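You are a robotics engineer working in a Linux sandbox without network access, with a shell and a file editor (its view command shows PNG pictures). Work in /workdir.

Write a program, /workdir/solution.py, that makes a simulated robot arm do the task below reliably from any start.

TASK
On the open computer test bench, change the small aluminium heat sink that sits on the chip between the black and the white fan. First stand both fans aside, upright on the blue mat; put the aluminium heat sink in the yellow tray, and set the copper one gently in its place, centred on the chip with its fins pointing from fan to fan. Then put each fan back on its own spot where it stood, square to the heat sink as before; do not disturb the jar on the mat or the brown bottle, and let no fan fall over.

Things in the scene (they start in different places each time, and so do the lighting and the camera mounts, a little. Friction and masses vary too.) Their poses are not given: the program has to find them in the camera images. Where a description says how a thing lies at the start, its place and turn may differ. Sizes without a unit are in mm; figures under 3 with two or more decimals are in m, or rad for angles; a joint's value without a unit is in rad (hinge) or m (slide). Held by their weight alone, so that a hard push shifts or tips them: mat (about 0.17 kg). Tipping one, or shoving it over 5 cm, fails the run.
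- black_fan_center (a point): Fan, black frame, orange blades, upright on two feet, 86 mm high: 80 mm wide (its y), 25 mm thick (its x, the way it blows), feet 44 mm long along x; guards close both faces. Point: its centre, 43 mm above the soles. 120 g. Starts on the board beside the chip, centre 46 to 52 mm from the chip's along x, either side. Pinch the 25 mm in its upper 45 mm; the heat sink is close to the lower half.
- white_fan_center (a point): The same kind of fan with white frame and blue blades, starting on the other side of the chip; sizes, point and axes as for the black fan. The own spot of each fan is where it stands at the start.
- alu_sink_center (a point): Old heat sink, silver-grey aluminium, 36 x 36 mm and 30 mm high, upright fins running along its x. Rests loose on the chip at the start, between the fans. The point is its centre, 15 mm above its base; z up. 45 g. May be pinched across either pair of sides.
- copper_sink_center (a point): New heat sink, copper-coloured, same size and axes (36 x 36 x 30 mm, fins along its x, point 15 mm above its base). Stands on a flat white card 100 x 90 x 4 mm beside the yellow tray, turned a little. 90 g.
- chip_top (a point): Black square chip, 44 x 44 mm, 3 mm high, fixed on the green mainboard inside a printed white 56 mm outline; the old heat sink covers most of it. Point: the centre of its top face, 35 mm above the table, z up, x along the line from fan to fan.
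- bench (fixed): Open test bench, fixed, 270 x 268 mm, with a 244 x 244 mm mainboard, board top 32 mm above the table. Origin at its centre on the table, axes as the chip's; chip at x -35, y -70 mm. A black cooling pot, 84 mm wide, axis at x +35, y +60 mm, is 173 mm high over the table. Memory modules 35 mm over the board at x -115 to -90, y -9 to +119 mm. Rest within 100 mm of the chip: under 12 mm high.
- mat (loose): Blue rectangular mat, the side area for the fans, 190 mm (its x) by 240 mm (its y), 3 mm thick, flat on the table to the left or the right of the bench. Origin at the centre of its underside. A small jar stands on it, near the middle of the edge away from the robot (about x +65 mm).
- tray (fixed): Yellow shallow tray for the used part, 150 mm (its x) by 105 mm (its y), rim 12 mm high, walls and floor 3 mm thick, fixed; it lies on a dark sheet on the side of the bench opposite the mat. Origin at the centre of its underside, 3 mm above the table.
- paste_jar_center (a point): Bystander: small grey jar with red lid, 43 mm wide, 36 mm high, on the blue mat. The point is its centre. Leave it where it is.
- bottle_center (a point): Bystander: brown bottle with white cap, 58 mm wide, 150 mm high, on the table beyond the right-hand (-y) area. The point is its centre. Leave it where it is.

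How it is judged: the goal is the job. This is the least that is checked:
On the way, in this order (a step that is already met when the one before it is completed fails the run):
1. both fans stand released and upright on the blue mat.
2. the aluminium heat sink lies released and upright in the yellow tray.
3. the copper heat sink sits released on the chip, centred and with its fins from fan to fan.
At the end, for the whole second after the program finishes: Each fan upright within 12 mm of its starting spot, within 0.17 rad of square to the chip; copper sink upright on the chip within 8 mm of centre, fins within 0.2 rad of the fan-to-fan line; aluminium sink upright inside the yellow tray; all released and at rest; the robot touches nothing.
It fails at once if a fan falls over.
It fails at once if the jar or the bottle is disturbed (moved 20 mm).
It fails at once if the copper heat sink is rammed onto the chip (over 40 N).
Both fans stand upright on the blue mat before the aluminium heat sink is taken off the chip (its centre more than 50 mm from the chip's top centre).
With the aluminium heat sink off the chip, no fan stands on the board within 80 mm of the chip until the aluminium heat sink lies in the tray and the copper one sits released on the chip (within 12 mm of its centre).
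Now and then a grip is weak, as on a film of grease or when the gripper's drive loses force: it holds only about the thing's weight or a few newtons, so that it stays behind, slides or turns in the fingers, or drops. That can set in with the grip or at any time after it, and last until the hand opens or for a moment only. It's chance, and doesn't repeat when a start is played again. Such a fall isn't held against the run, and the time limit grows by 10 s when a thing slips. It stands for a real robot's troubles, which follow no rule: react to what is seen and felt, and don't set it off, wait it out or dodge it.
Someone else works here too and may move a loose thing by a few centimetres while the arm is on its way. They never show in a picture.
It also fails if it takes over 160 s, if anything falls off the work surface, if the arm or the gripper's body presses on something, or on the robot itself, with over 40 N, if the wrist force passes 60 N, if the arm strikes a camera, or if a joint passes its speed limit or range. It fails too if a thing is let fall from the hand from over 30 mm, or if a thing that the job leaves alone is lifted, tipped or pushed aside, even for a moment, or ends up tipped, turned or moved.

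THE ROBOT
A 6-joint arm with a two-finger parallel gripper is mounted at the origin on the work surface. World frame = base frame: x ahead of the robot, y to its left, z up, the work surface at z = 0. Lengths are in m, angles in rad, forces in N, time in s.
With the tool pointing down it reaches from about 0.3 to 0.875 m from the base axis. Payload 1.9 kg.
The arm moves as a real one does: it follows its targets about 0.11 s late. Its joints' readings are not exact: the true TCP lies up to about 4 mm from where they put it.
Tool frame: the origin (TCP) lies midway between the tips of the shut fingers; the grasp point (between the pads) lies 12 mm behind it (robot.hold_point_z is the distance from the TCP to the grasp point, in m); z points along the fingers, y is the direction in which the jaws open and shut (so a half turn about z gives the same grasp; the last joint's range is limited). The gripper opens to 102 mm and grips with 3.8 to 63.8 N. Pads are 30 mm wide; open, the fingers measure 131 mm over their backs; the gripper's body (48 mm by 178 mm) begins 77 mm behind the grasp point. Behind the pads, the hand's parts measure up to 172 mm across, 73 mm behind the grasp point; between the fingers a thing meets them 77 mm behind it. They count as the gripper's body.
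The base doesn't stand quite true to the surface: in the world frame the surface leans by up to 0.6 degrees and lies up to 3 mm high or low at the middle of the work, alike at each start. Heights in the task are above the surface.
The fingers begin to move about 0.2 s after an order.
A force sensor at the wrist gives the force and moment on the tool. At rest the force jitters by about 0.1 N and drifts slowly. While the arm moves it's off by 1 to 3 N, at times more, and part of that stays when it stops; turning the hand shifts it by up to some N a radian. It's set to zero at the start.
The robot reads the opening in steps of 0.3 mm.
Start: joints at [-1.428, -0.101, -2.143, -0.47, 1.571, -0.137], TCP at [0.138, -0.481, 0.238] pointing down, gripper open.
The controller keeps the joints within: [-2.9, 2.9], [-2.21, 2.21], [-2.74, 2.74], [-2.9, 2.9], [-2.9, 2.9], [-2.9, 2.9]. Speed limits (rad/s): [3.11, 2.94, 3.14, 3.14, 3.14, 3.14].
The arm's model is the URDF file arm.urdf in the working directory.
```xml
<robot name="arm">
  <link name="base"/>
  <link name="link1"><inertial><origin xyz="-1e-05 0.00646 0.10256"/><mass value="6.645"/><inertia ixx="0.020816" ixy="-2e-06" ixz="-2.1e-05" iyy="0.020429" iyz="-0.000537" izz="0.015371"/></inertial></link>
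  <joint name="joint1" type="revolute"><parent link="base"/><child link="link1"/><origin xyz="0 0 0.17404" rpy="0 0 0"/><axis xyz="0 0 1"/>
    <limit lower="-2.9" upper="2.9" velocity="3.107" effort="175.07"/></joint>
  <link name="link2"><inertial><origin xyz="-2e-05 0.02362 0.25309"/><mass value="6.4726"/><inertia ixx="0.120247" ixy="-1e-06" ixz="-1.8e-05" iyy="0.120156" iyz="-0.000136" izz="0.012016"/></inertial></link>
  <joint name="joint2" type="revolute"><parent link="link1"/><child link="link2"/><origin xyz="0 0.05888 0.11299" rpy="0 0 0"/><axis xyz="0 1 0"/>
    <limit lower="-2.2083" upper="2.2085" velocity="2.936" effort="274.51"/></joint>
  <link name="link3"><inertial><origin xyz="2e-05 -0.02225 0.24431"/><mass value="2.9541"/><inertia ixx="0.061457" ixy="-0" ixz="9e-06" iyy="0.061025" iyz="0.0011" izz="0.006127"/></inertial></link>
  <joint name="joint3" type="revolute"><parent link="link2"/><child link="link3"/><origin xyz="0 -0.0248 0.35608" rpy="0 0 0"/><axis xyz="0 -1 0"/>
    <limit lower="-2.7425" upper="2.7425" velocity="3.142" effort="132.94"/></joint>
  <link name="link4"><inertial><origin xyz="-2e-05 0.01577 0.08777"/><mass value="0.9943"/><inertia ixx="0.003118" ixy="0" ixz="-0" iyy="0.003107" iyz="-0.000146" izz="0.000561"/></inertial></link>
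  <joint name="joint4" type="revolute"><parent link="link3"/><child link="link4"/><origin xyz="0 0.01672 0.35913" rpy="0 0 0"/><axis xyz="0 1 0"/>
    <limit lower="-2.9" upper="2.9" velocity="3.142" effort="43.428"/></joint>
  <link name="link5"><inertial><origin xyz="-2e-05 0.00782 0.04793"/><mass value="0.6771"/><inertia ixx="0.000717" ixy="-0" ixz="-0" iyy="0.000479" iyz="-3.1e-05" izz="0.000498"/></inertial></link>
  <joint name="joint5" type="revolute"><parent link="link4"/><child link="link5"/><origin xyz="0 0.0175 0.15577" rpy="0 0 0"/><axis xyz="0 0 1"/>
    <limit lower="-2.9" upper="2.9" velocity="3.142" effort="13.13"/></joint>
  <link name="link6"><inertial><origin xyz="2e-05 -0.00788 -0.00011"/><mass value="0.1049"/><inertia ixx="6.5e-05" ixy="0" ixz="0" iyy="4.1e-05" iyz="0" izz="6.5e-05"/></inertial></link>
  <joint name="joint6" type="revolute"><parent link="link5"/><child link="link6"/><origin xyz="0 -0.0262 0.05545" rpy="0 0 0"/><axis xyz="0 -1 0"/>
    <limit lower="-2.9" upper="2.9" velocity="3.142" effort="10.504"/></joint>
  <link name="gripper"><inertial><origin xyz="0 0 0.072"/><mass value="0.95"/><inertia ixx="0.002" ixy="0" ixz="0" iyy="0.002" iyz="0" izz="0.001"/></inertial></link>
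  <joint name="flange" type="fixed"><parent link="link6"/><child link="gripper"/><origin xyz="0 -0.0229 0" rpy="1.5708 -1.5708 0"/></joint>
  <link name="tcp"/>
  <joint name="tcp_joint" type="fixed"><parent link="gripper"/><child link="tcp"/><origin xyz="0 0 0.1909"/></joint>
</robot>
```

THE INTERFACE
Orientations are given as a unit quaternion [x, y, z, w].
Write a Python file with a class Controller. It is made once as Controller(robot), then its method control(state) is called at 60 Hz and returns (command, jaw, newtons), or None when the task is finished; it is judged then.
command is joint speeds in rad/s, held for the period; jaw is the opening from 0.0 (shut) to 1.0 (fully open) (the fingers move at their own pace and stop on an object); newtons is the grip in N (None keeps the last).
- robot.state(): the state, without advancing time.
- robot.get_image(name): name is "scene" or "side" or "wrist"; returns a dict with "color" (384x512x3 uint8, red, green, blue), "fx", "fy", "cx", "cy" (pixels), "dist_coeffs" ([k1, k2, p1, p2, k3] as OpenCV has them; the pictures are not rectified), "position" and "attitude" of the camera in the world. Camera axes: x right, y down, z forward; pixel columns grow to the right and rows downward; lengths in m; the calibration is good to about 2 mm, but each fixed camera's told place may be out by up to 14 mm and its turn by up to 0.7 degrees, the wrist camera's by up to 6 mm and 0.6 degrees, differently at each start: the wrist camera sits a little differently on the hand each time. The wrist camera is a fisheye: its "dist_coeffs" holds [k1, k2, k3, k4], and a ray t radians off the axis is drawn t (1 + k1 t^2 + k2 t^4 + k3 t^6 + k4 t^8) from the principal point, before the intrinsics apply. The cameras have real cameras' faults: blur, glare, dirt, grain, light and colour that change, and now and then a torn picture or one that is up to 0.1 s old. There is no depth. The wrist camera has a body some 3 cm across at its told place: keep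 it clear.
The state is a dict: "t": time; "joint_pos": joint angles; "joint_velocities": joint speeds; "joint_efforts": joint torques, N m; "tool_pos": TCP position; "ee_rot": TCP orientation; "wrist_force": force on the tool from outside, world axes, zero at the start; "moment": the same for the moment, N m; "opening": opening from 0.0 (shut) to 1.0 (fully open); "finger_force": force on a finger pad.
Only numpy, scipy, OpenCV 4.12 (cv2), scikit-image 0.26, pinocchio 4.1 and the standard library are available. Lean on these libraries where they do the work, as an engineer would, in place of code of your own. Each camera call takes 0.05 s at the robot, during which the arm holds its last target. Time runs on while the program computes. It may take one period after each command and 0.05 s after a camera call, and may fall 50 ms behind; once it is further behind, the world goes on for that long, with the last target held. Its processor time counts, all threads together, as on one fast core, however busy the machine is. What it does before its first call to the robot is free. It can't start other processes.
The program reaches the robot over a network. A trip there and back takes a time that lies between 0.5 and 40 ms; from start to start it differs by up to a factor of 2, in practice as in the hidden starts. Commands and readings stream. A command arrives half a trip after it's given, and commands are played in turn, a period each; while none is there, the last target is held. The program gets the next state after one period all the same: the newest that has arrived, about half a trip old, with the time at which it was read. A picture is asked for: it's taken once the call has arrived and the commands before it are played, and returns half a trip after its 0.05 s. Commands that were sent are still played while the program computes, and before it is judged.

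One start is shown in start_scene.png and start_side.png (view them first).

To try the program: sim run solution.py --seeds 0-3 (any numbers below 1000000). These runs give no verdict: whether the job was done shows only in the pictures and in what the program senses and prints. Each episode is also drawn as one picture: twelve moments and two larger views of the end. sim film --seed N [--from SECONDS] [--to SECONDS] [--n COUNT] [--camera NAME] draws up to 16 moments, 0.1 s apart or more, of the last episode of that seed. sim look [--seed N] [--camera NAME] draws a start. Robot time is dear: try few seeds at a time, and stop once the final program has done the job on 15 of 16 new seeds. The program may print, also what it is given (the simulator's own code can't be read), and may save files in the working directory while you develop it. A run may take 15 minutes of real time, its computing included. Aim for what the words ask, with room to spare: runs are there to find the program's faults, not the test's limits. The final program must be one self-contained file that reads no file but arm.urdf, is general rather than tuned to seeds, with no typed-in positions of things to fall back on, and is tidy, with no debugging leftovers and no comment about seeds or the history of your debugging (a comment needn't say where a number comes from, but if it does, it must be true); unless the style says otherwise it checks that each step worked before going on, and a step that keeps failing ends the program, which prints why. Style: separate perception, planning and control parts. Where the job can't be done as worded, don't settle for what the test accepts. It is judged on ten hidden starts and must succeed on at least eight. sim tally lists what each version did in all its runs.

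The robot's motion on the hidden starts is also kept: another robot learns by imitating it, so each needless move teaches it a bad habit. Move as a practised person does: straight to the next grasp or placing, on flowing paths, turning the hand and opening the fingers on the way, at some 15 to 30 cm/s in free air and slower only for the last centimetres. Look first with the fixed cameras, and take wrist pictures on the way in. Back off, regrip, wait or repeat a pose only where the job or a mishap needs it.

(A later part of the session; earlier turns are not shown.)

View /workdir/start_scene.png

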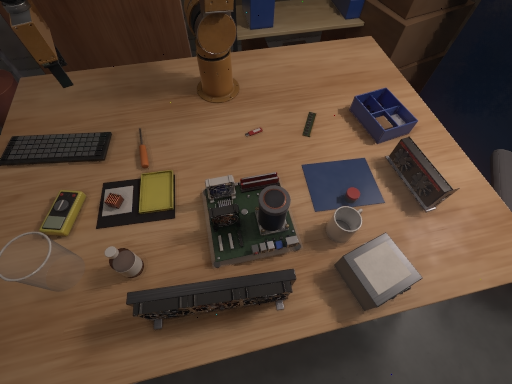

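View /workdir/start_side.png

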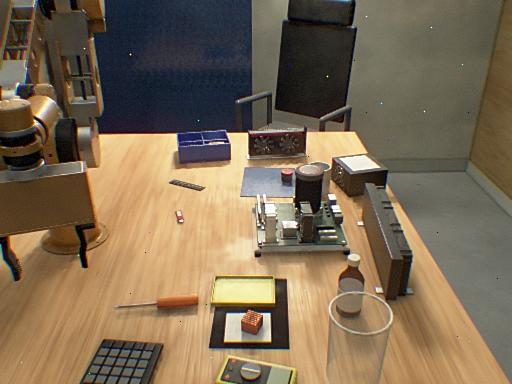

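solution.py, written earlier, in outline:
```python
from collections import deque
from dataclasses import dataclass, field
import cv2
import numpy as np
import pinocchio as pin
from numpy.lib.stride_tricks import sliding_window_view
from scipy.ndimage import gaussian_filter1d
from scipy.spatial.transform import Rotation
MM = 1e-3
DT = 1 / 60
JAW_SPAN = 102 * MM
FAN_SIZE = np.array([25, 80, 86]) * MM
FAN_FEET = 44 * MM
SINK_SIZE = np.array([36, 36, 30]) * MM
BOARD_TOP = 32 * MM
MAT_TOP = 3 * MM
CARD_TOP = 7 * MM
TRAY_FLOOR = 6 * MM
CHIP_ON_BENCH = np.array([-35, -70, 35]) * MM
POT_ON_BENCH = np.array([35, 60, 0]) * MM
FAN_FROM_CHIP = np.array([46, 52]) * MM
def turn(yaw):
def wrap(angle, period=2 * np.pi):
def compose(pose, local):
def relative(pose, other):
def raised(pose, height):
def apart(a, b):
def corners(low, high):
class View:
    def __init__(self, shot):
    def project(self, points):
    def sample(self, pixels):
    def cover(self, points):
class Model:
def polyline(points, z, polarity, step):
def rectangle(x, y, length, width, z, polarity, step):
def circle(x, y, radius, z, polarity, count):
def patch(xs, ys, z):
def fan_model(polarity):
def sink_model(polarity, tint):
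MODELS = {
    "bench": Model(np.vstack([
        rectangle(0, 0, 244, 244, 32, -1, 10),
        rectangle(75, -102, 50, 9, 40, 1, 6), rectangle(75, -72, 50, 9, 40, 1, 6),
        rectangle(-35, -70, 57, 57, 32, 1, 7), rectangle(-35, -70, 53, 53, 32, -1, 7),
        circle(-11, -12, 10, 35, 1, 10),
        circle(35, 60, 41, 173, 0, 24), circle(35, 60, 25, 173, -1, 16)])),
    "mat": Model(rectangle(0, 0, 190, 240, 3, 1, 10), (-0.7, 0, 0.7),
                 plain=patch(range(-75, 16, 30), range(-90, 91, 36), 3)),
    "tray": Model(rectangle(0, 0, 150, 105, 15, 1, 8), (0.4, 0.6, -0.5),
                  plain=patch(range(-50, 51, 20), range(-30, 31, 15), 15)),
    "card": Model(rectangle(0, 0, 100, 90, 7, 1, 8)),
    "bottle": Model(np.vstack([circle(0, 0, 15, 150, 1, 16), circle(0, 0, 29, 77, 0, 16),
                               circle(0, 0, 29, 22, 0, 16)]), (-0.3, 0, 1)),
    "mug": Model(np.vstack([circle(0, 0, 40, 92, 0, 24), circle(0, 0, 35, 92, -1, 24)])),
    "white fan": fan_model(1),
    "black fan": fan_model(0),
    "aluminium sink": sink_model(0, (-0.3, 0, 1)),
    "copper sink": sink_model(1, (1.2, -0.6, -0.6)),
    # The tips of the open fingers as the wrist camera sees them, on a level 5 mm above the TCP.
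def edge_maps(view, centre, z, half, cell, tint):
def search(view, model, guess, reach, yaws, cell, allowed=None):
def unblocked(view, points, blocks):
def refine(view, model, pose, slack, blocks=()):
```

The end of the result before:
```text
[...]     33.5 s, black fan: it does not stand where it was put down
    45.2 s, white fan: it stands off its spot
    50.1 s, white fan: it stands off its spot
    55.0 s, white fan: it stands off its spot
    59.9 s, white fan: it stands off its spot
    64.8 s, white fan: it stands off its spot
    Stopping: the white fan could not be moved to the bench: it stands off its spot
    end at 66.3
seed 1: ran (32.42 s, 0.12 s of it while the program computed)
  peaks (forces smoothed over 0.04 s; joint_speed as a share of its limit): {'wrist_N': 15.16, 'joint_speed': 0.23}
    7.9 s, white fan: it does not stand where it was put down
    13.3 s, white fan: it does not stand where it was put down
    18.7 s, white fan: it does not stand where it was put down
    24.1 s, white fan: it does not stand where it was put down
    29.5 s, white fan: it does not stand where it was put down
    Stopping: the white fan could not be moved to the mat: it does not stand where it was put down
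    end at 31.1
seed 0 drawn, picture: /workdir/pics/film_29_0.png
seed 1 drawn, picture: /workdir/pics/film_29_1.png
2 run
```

```bash
cd /workdir; cat > dev/show.py <<'E'
import sys,pickle; sys.path.insert(0,'/workdir')
from solution import *
np.set_printoptions(precision=1,suppress=True,linewidth=200)
seed=sys.argv[1]; a=int(sys.argv[2]) if len(sys.argv)>2 else 0; b=int(sys.argv[3]) if len(sys.argv)>3 else a+30
L,P,mount,err=pickle.load(open(f'/workdir/data/run_{seed}.pkl','rb'))
out=[]
for i,p in list(enumerate(P))[a:b]:
    v=View(p)
    if p['cam']=='wrist':
        v.position-=v.rotation@mount[1].T@err; k=2.4; x0,y0,x1,y1=170,125,330,260
    else: k=1; x0,y0,x1,y1=60,30,444,354
    img=cv2.resize(p['color'][y0:y1,x0:x1],(384,324),interpolation=cv2.INTER_CUBIC)
    s=f"{i} t{p['t']:.1f} cmd{p['cmd']*1000}"
    for n,pose,sc,q in p['fits']:
        s+=f" | {n[:3]} {pose*1000} s{sc:.2f} q{q:.2f}"
        if n in MODELS:
          for u in v.project(MODELS[n].edges[:,:3]@turn(pose[3]).T+pose[:3]):
            cv2.circle(img,tuple(np.round(((u-[x0,y0]+.5)*k-.5)*16).astype(int).tolist()),10,(255,0,255) if n not in('bench','mat','tray') else (0,255,255),-1,cv2.LINE_AA,4)
    cv2.putText(img,f"{i} t{p['t']:.1f}",(4,16),0,.6,(255,0,0),2); out.append(img)
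    if len(sys.argv)<5: print(s)
while len(out)%5: out.append(out[0]*0)
cv2.imwrite(f'/workdir/pics/s{seed}.png',np.vstack([np.hstack(out[i:i+5]) for i in range(0,len(out),5)])[...,::-1])
E
python dev/show.py 0 0 30; python dev/show.py 1 0 10
```

View /workdir/pics/s0.png

View /workdir/pics/s1.png

```text
0 t0.0 cmd[  138.1  -480.4   238.1 -1291. ] | ben [ 617.2  -40.5    0.  -152.3] s0.54 q0.58 | mat [ 519.5 -354.     0.    15.9] s0.86 q1.00 | mat [367.8 261.2   0.   26. ] s0.19 q0.62 | tra [380.7 200.4   0.   -0.7] s0.80 q0.77 | car [387.1 326.3   0.   17.9] s0.93 q1.00 | cop [ 405.5  321.7    7.  -310.7] s0.67 q0.73 | bot [ 719.1 -290.    -0.    -0. ] s0.54 q0.69 | mug [708.7 289.2   0.    0. ] s0.71 q0.85
1 t0.0 cmd[  138.1  -480.4   238.1 -1291. ] | fin [  134.7  -477.5   238.1 -1284.5] s0.95 q1.00
2 t2.4 cmd[  492.7  -127.6   196.5 -1688.4] | ben [ 629.8  -40.     5.2 -130.4] s0.25 q0.85 | whi [ 530.8  -99.7   37.4 -318.4] s0.27 q0.34
3 t2.8 cmd[  522.9   -97.7   161.7 -1722.2] | ben [ 629.8  -40.2    5.6 -133.7] s0.34 q0.90 | whi [ 536.6 -103.2   38.8 -167.2] s0.75 q0.71
4 t3.3 cmd[  536.5  -103.2   139.8 -1738. ] | ben [ 629.5  -40.1    5.  -129.8] s0.32 q0.74 | whi [ 536.7 -103.9   40.  -145.1] s0.77 q0.69
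5 t6.5 cmd[  504.1  -398.6   116.3 -1560.4] | mat [ 534.8 -352.6    2.2   19.7] s0.36 q0.92
6 t7.7 cmd[  505.9  -408.2    60.2 -1551.1] | whi [ 505.4 -423.1   12.9   21.6] s0.53 q0.68
7 t9.5 cmd[  616.2  -153.6   193.8 -1679.8] | ben [ 628.8  -40.6    3.6 -129. ] s0.22 q0.78 | bla [ 635.5 -112.8   37.2 -158.1] s0.46 q1.00
8 t9.9 cmd[  634.9  -113.5   167.4 -1722.6] | ben [ 629.2  -39.9    2.9 -127.3] s0.38 q0.79 | bla [ 636.5 -110.3   37.9 -150.6] s0.46 q0.83
9 t12.8 cmd[  510.3  -288.9   118.1 -1559.5] | mat [ 535.3 -353.1    1.5   18.9] s0.48 q0.94
10 t14.1 cmd[  504.2  -298.7    56.7 -1551.9] | bla [ 503.8 -290.9    8.5    0.2] s0.37 q0.71
11 t15.4 cmd[  568.6  -146.1   143.6 -1669.4] | ben [ 628.7  -40.9    4.4 -127.6] s0.23 q0.75 | alu [ 584.3 -105.4   40.7 -203.6] s0.72 q0.76
12 t15.8 cmd[  584.2  -106.2   114.  -1752.7] | ben [ 628.9  -40.1    4.4 -126.9] s0.41 q0.87 | alu [ 584.8 -103.7   41.3 -223.5] s0.82 q0.81
13 t18.9 cmd[  388.8   192.5    78.9 -1577.7] | tra [396.  195.7   2.5   6.8] s0.44 q1.00
14 t20.4 cmd[  386.    195.7    19.3 -1564. ] | alu [387.  195.1  10.2   3.3] s0.85 q0.73
15 t21.3 cmd[  406.4   276.4    96.4 -1766.6] | cop [ 418.4  303.     6.6 -121. ] s0.65 q0.62
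16 t21.7 cmd[  418.    310.5    79.8 -1785.9] | cop [ 421.2  321.3    5.6 -167.2] s0.96 q0.75
17 t22.3 cmd[  421.2   321.1    50.6 -1738. ] | cop [ 421.1  321.9    4.5 -178.1] s1.06 q0.75
18 t25.7 cmd[  580.7   -93.    111.  -1699.1]
19 t27.5 cmd[  585.3  -105.1    43.9 -1697.7] | ben [ 628.   -39.9    4.8 -120.5] s0.34 q0.80 | cop [ 585.5 -105.2   35.3 -136.5] s1.10 q0.79
20 t28.7 cmd[  523.1  -246.9   155.1 -1600.6] | bla [ 504.8 -301.8    8.3   11.5] s0.44 q0.75
21 t29.1 cmd[  505.1  -297.1   138.5 -1562.2] | bla [ 504.  -302.4    8.3   20.3] s0.56 q0.83
22 t31.9 cmd[  629.1  -120.1   146.8 -1684.1]
23 t33.5 cmd[  635.8  -110.3    86.1 -1691.3] | ben [ 628.4  -40.1    4.2 -125. ] s0.35 q0.78 | bla [ 636.1 -108.6   37.4 -138.2] s0.26 q0.72
24 t33.5 cmd[  635.8  -110.3    86.1 -1691.3] | ben [ 628.6  -40.2    3.9 -126.3] s0.36 q0.75 | bla [ 636.1 -109.5   38.  -119.1] s0.25 q0.80
25 t33.5 cmd[  635.8  -110.3    86.1 -1691.3] | ben [ 628.6  -40.2    3.8 -126.5] s0.37 q0.74 | bla [ 637.8  -98.8   37.8 -164.2] s0.25 q0.88
26 t35.0 cmd[  635.8  -110.3   173.9 -1691.3] | ben [ 629.4  -40.     3.2 -127.2] s0.41 q0.88 | bla [ 636.9 -108.5   38.6 -128. ] s0.50 q0.92
27 t35.0 cmd[  635.8  -110.3   173.9 -1691.3] | ben [ 629.3  -39.9    3.  -125.1] s0.42 q0.88 | bla [ 637.4 -109.    38.7 -119.5] s0.44 q0.83
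28 t35.4 cmd[  636.4  -110.2   166.3 -1687.6] | ben [ 629.3  -40.1    3.  -125.5] s0.42 q0.90 | bla [ 637.2 -108.7   38.5 -108.6] s0.40 q0.83
29 t37.3 cmd[  637.1  -109.1   127.2 -1683.3]
0 t0.0 cmd[  138.1  -480.4   238.1 -1291. ] | ben [621.  -74.6  -0.   -1.8] s0.47 q0.58 | mat [ 430.2 -352.6   -0.    29.2] s0.21 q0.71 | mat [559.7 242.7  -0.  -80.2] s0.83 q0.94 | tra [ 449.7 -407.9    0.    43.6] s0.78 q0.97 | car [ 447.9 -288.7    0.    24.4] s0.94 q1.00 | cop [ 475.3 -289.9    7.   459.9] s0.73 q0.81 | bot [ 706.2 -301.1   -0.    -0. ] s0.60 q0.62 | mug [726.7 301.   -0.   -0. ] s0.60 q0.98
1 t0.0 cmd[  138.1  -480.4   238.1 -1291. ] | fin [  140.5  -476.7   236.6 -1292.8] s0.95 q0.98
2 t2.3 cmd[  503.3  -172.7   197.1 -1549. ] | ben [614.7 -73.9   3.6  -3.4] s0.25 q0.72 | whi [ 530.3 -145.9   36.   -19.8] s0.53 q0.94
3 t2.7 cmd[  531.1  -146.3   165.  -1586.6] | ben [614.6 -74.4   4.9  -7.2] s0.30 q0.77 | whi [ 531.4 -146.4   37.3  -30.1] s0.89 q0.92
4 t6.4 cmd[  528.    288.8   115.2 -1649.7] | mat [552.3 248.5   1.7 -78.1] s0.51 q0.95
5 t7.9 cmd[  526.6   305.7    55.6 -1648.9] | whi [ 525.5  291.3    7.8 -105.5] s0.24 q0.72
6 t7.9 cmd[  526.6   305.7    55.6 -1648.9] | whi [525.5 291.2   7.7 -95.9] s0.26 q0.75
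7 t7.9 cmd[  526.6   305.7    55.6 -1648.9] | whi [525.5 291.2   7.8 -93.8] s0.25 q0.75
8 t9.4 cmd[  526.6   305.7   143.5 -1648.9] | whi [527.  305.8   7.5 -83.5] s0.81 q1.00
9 t9.4 cmd[  526.6   305.7   143.5 -1648.9] | whi [526.9 305.7   7.3 -81.7] s0.81 q1.00
```

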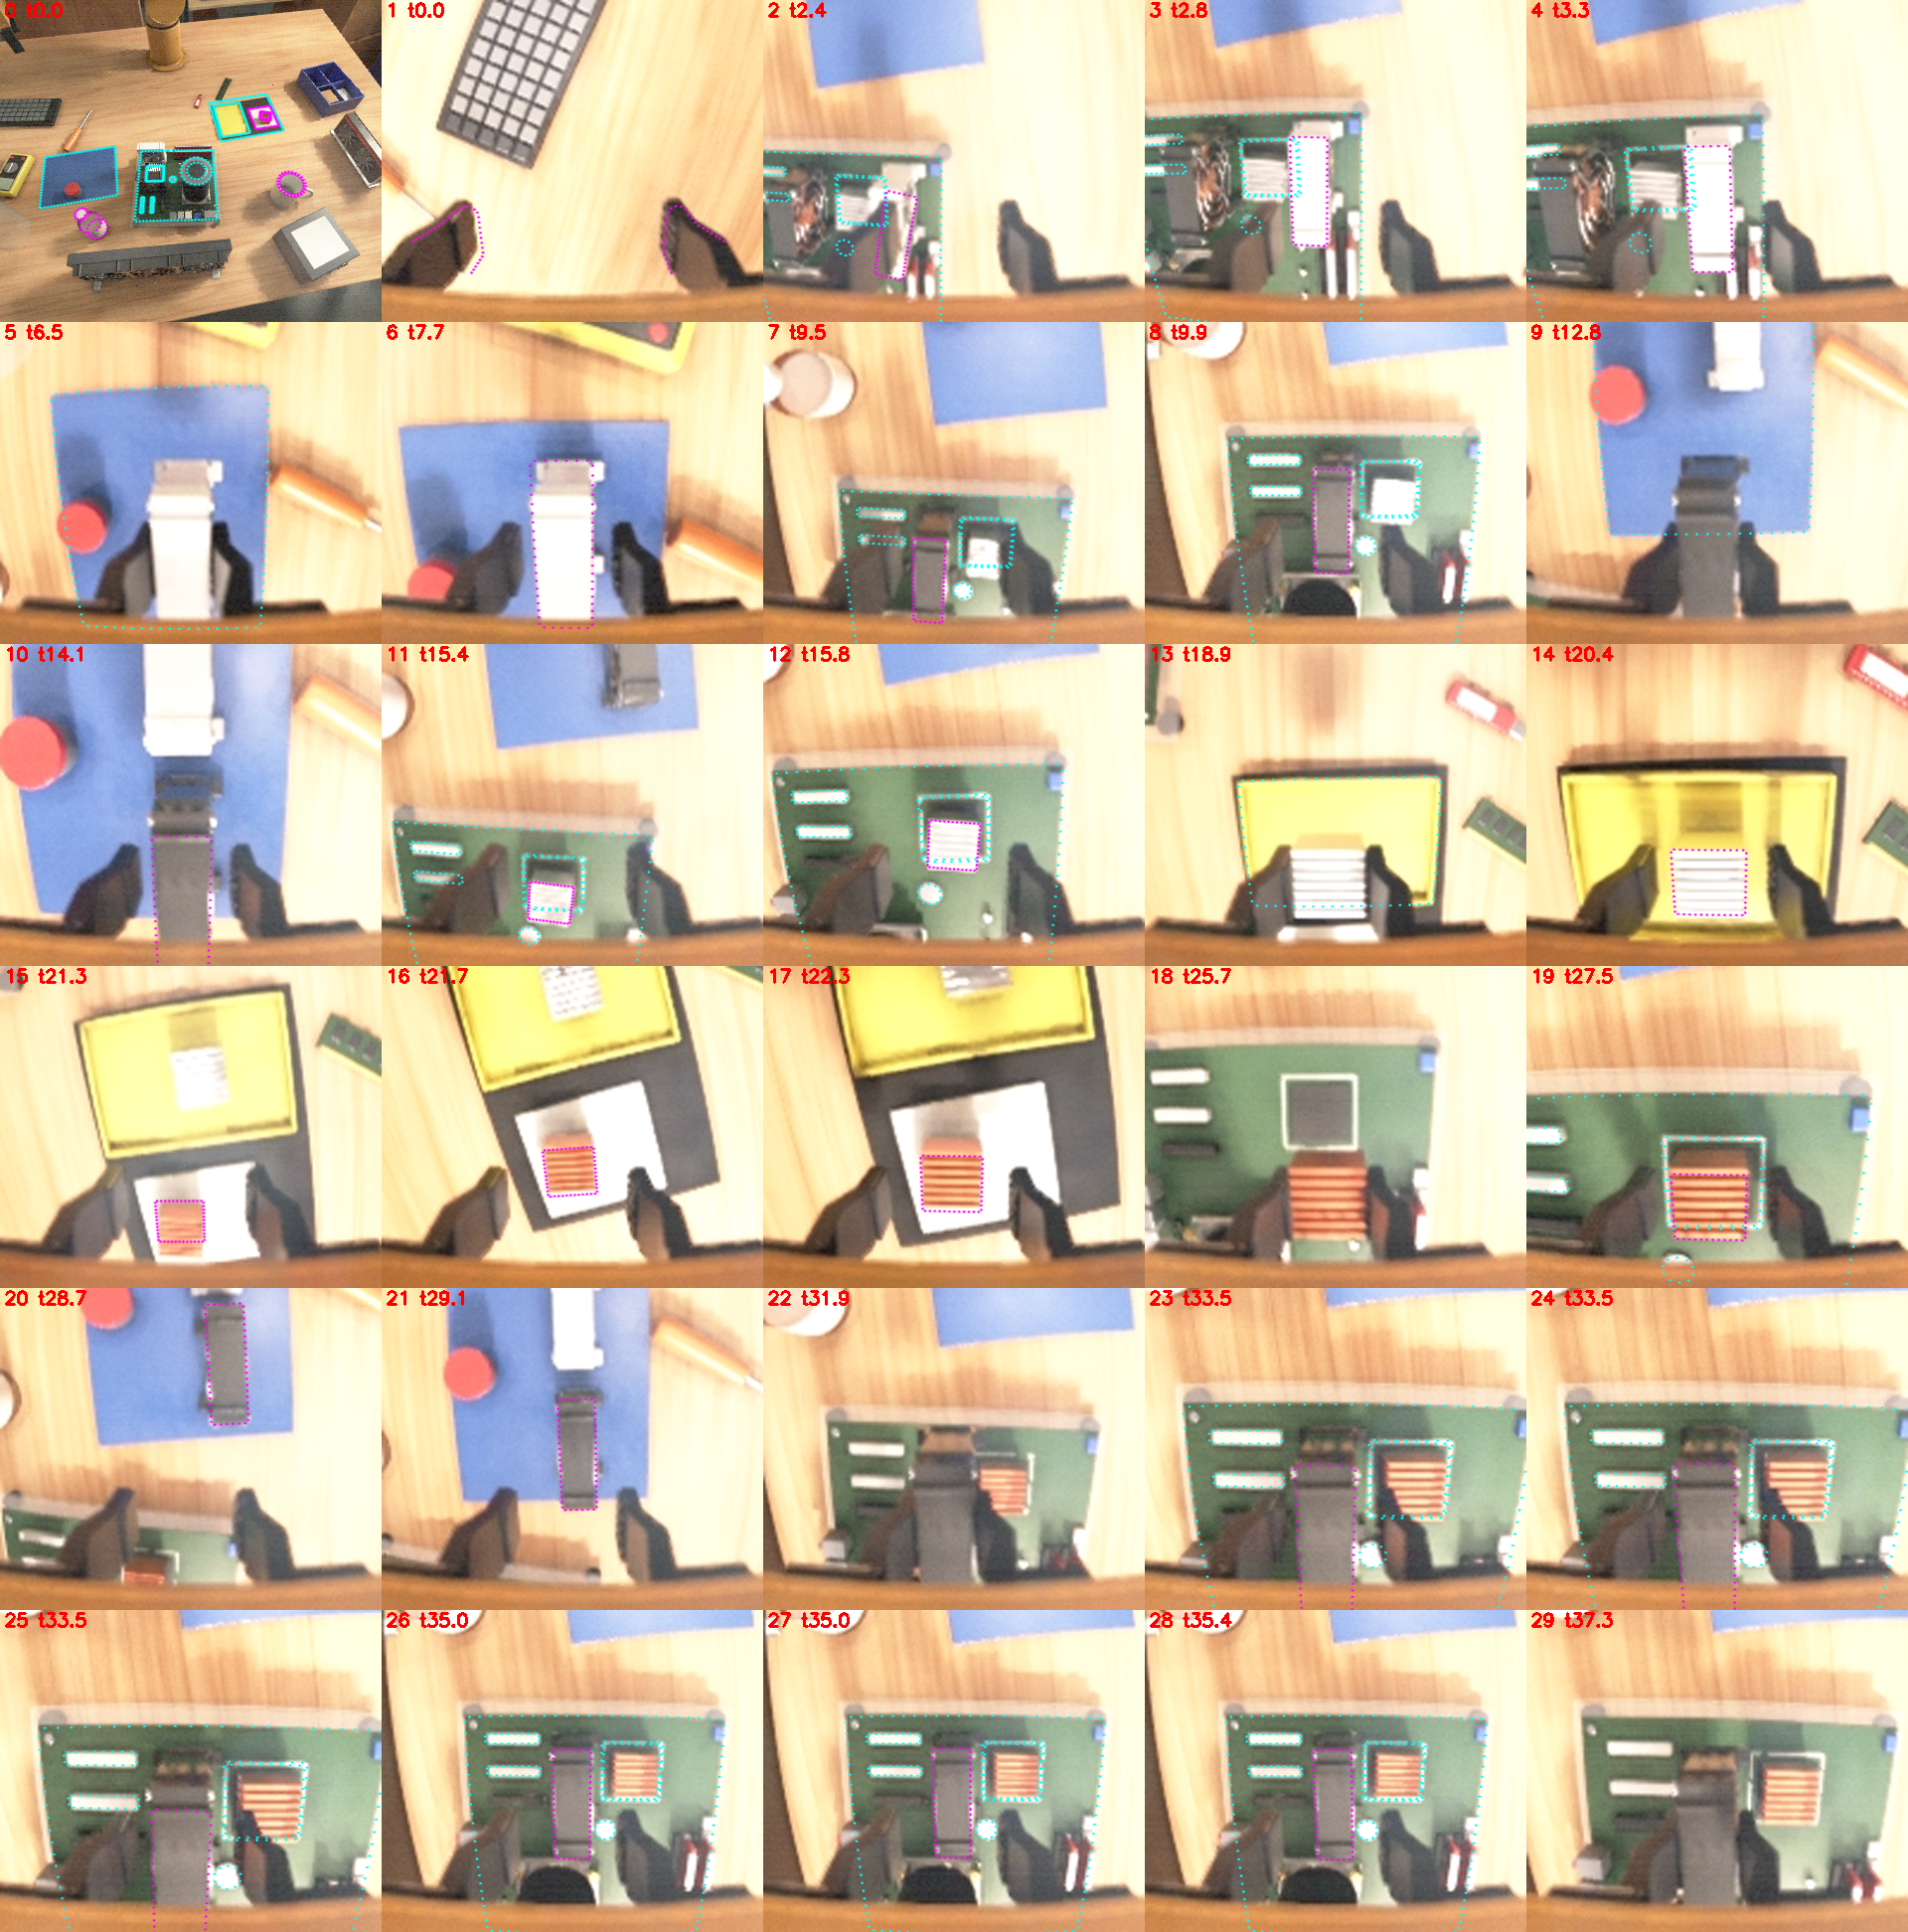

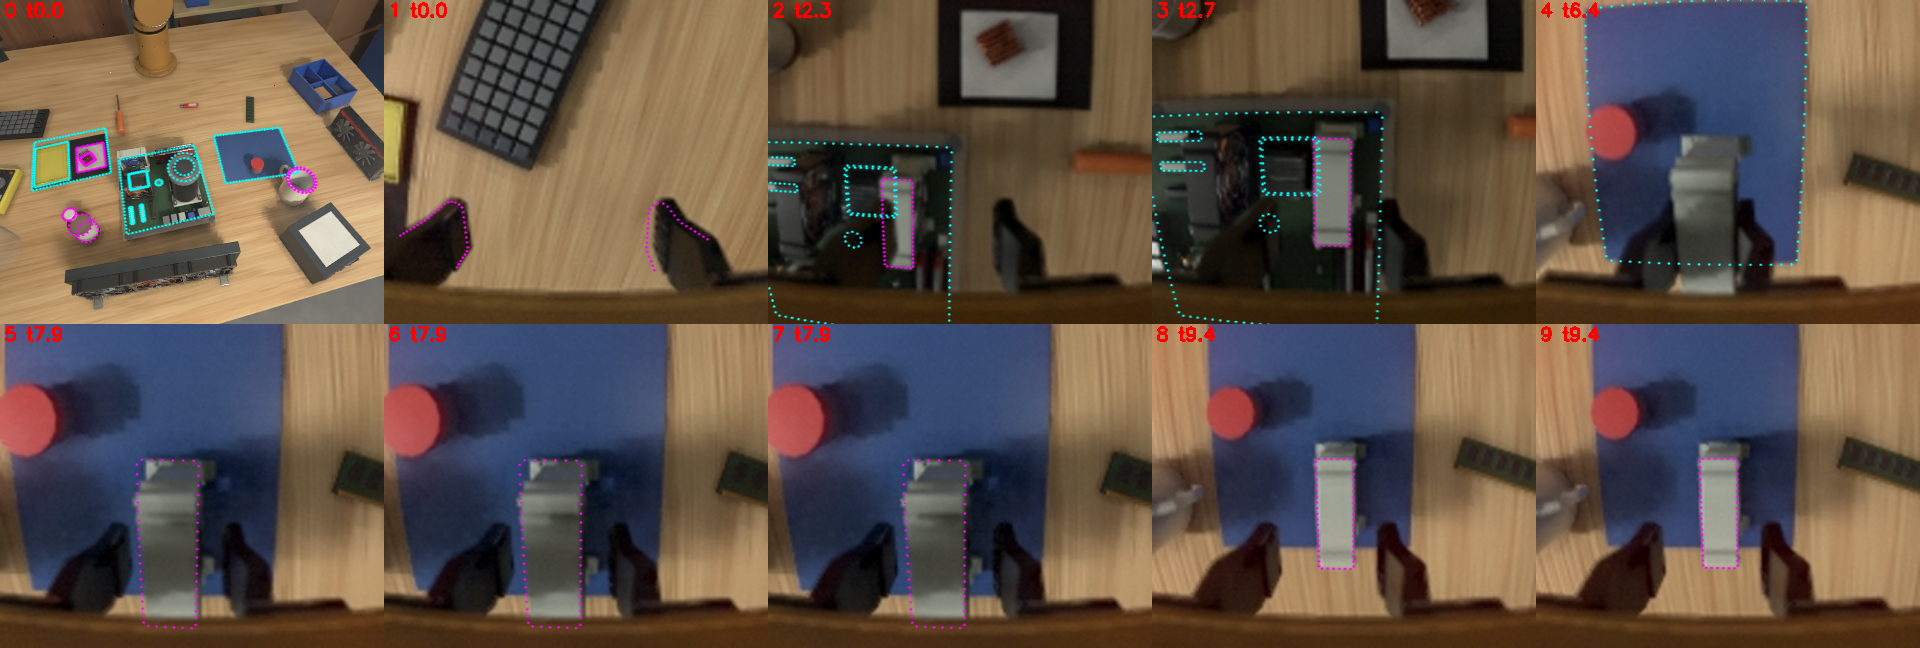

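```bash
cd /workdir; cat > dev/plot.py <<'E'
import sys,pickle,cv2,numpy as np
L,P,*_=pickle.load(open(f'/workdir/data/run_{sys.argv[1]}.pkl','rb'))
t0,t1=float(sys.argv[2]),float(sys.argv[3]); t=L[:,0]; W=1900;H=200
k=6; sp=np.r_[np.zeros(k//2),np.linalg.norm(L[k:,5:8]-L[:-k,5:8],axis=1)/np.maximum(t[k:]-t[:-k],1e-3),np.zeros(k//2)]
rows=[('z mm',[L[:,3]*1e3,L[:,7]*1e3],0,300),('speed',[sp*100],0,40),('Fz',[L[:,10]],-8,24),('Fx Fy',[L[:,8],L[:,9]],-10,10),('open/ff',[L[:,14]*1e3,L[:,15],L[:,16]*1e3],0,80),('M',[L[:,11],L[:,12],L[:,13]],-1,1),('cpu ms',[L[:,17]*1e3],0,100)]
im=np.full((H*len(rows),W,3),255,np.uint8); X=lambda t:(t-t0)/(t1-t0)*W
for s in range(int(t0),int(t1)+1): cv2.line(im,(int(X(s)),0),(int(X(s)),len(im)),(225,)*3); cv2.putText(im,str(s),(int(X(s)),12),0,.4,0)
for p in P: cv2.line(im,(int(X(p['t'])),H),(int(X(p['t'])),H+20),(0,0,255),2)
for r,(n,ys,lo,hi) in enumerate(rows):
    for v in np.linspace(lo,hi,5)[:-1]:
        y=int(H*(r+1)-(v-lo)/(hi-lo)*H)-1; cv2.line(im,(0,y),(W,y),(200,)*3); cv2.putText(im,f'{v:g}',(0,y),0,.4,0)
    cv2.putText(im,n,(40,H*r+26),0,.6,0)
    for y,c in zip(ys,[(200,0,0),(0,0,200),(0,150,0)]):
        cv2.polylines(im,[np.c_[X(t),H*(r+1)-(np.clip(y,lo,hi)-lo)/(hi-lo)*H].astype(np.int32)],False,c,1,cv2.LINE_AA)
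cv2.imwrite('/workdir/pics/p.png',im)
E
python dev/plot.py 0 0 29; python - <<'E'
import pickle,numpy as np
np.set_printoptions(precision=2,suppress=True,linewidth=200)
L,P,*_=pickle.load(open('/workdir/data/run_0.pkl','rb'))
for a,b in((7.1,7.7),(26.8,27.5)):
  m=(L[:,0]>a)&(L[:,0]<b); print(L[m][:,[0,3,7,10,14,15,16]]*[1,1e3,1e3,1,1e3,1,1e3])
E
```

View /workdir/pics/p.png

```text
[[ 7.11 65.87 74.3  -1.15 24.94 19.97  0.  ]
 [ 7.12 64.91 73.26 -0.69 24.94 19.97  0.  ]
 [ 7.14 64.01 72.26 -0.33 24.94 19.97  0.  ]
 [ 7.16 63.16 71.22 -0.17 24.94 19.97  0.  ]
 [ 7.17 62.37 70.22 -1.18 24.94 19.97  0.  ]
 [ 7.19 61.64 69.19 -0.78 24.94 19.97  0.  ]
 [ 7.21 60.98 68.2  -1.31 24.94 19.97  0.  ]
 [ 7.22 60.36 67.21 -1.61 24.94 19.97  0.  ]
 [ 7.24 59.81 66.24 -2.27 24.94 19.97  0.  ]
 [ 7.26 59.3  65.29 -1.96 24.94 19.97  0.  ]
 [ 7.28 58.84 64.4  -2.15 24.94 19.97  0.  ]
 [ 7.29 58.43 63.53 -2.05 24.94 19.97  0.  ]
 [ 7.31 58.04 62.71 -1.72 24.94 19.97  0.  ]
 [ 7.33 57.69 61.96 -1.69 24.94 19.97  0.  ]
 [ 7.34 57.35 61.25 -1.68 24.94 19.97  0.  ]
 [ 7.36 57.03 60.62 -1.5  24.94 19.97  0.  ]
 [ 7.38 60.16 60.16 22.04 24.94 19.99 53.  ]
 [ 7.39 60.16 60.16 14.51 24.94 19.97 53.  ]
 [ 7.41 60.16 60.16  8.9  24.94 19.98 53.  ]
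 [ 7.42 60.16 60.16 10.65 24.94 19.99 53.  ]
 [ 7.44 60.16 60.17 10.38 24.94 19.99 53.  ]
 [ 7.46 60.16 60.19  4.72 24.94 19.99 53.  ]
 [ 7.47 60.16 60.24  0.15 24.94 19.99 53.  ]
 [ 7.49 60.16 60.25 -1.12 24.94 19.99 53.  ]
 [ 7.51 60.16 60.24 -1.89 24.94 19.99 53.  ]
 [ 7.53 60.16 60.26 -1.69 24.94 19.99 53.  ]
 [ 7.54 60.16 60.31 -1.64 24.94 19.99 53.  ]
 [ 7.56 60.16 60.37 -1.65 24.94 19.99 53.  ]
 [ 7.58 60.16 60.46 -1.7  24.94 19.99 53.  ]
 [ 7.59 60.16 60.54 -0.5  25.22  0.   53.  ]
 [ 7.61 60.16 60.67 -0.15 27.14  0.   53.  ]
 [ 7.62 60.16 60.77 -0.35 29.88  0.   53.  ]
 [ 7.64 60.16 60.83 -0.16 33.17  0.   53.  ]
 [ 7.66 60.16 60.9  -0.01 37.    0.   53.  ]
 [ 7.67 60.16 60.93  0.07 41.39  0.   53.  ]
 [ 7.69 60.16 60.93 -0.06 44.68  0.   53.  ]]
[[26.81 47.2  50.4  -0.95 35.91 19.92  0.  ]
 [26.82 46.9  50.12 -0.85 35.91 19.92  0.  ]
 [26.84 46.6  49.8  -0.65 35.91 19.92  0.  ]
 [26.86 46.3  49.47 -0.76 35.91 19.92  0.  ]
 [26.88 46.   49.15 -0.77 35.91 19.92  0.  ]
 [26.89 45.7  48.81 -1.   35.91 19.92  0.  ]
 [26.91 45.4  48.48 -1.08 35.91 19.92  0.  ]
 [26.93 45.1  48.12 -0.86 35.91 19.92  0.  ]
 [26.94 44.8  47.77 -0.76 35.91 19.92  0.  ]
 [26.96 44.5  47.41 -0.43 35.91 19.92  0.  ]
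 [26.98 44.2  47.07 -0.63 35.91 19.92  0.  ]
 [26.99 43.9  46.72 -0.86 35.91 19.92  0.  ]
 [27.01 43.6  46.39 -0.55 35.91 19.92  0.  ]
 [27.02 43.3  46.04 -0.87 35.91 19.92  0.  ]
 [27.04 43.   45.71 -0.31 35.91 19.92  0.  ]
 [27.06 42.7  45.39 -0.9  35.91 19.92  0.  ]
 [27.07 42.4  45.07 -0.88 35.91 19.92  0.  ]
 [27.09 42.1  44.76 -1.1  35.91 19.92  0.  ]
 [27.11 41.8  44.44 -1.08 35.91 19.92  0.  ]
 [27.12 41.5  44.12 -1.08 35.91 19.92  0.  ]
 [27.14 41.2  43.83  7.01 35.91 19.92  0.  ]
 [27.16 43.86 43.86  5.87 35.91 19.91 64.  ]
 [27.18 43.86 43.86  9.67 35.91 19.91 64.  ]
 [27.19 43.86 43.85 13.77 35.91 19.9  64.  ]
 [27.21 43.86 43.87 13.82 35.91 19.9  64.  ]
 [27.23 43.86 43.88 11.96 35.91 19.9  64.  ]
 [27.24 43.86 43.9   7.05 35.91 19.91 64.  ]
 [27.26 43.86 43.92  2.13 35.91 19.92 64.  ]
 [27.27 43.86 43.92  1.34 35.91 19.92 64.  ]
 [27.29 43.86 43.92  0.41 35.91 19.92 64.  ]
 [27.31 43.86 43.92 -0.36 35.91 19.92 64.  ]
 [27.32 43.86 43.92 -0.39 35.91 19.92 64.  ]
 [27.34 43.86 43.92 -0.68 35.91 19.92 64.  ]
 [27.36 43.86 43.92 -1.   35.91 19.92 64.  ]
 [27.38 43.86 43.92 -0.55 36.46  0.25 64.  ]
 [27.39 43.86 43.94 -0.34 38.1   0.   64.  ]
 [27.41 43.86 43.97  0.18 40.84  0.   64.  ]
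 [27.43 43.86 44.   -0.06 44.13  0.   64.  ]
 [27.44 43.86 44.01  0.04 48.24  0.   64.  ]
 [27.46 43.86 44.02 -0.13 52.35  0.   64.  ]
 [27.48 43.86 44.03 -0.   55.92  0.   64.  ]
 [27.49 43.86 44.02  0.19 58.11  0.   64.  ]]
```

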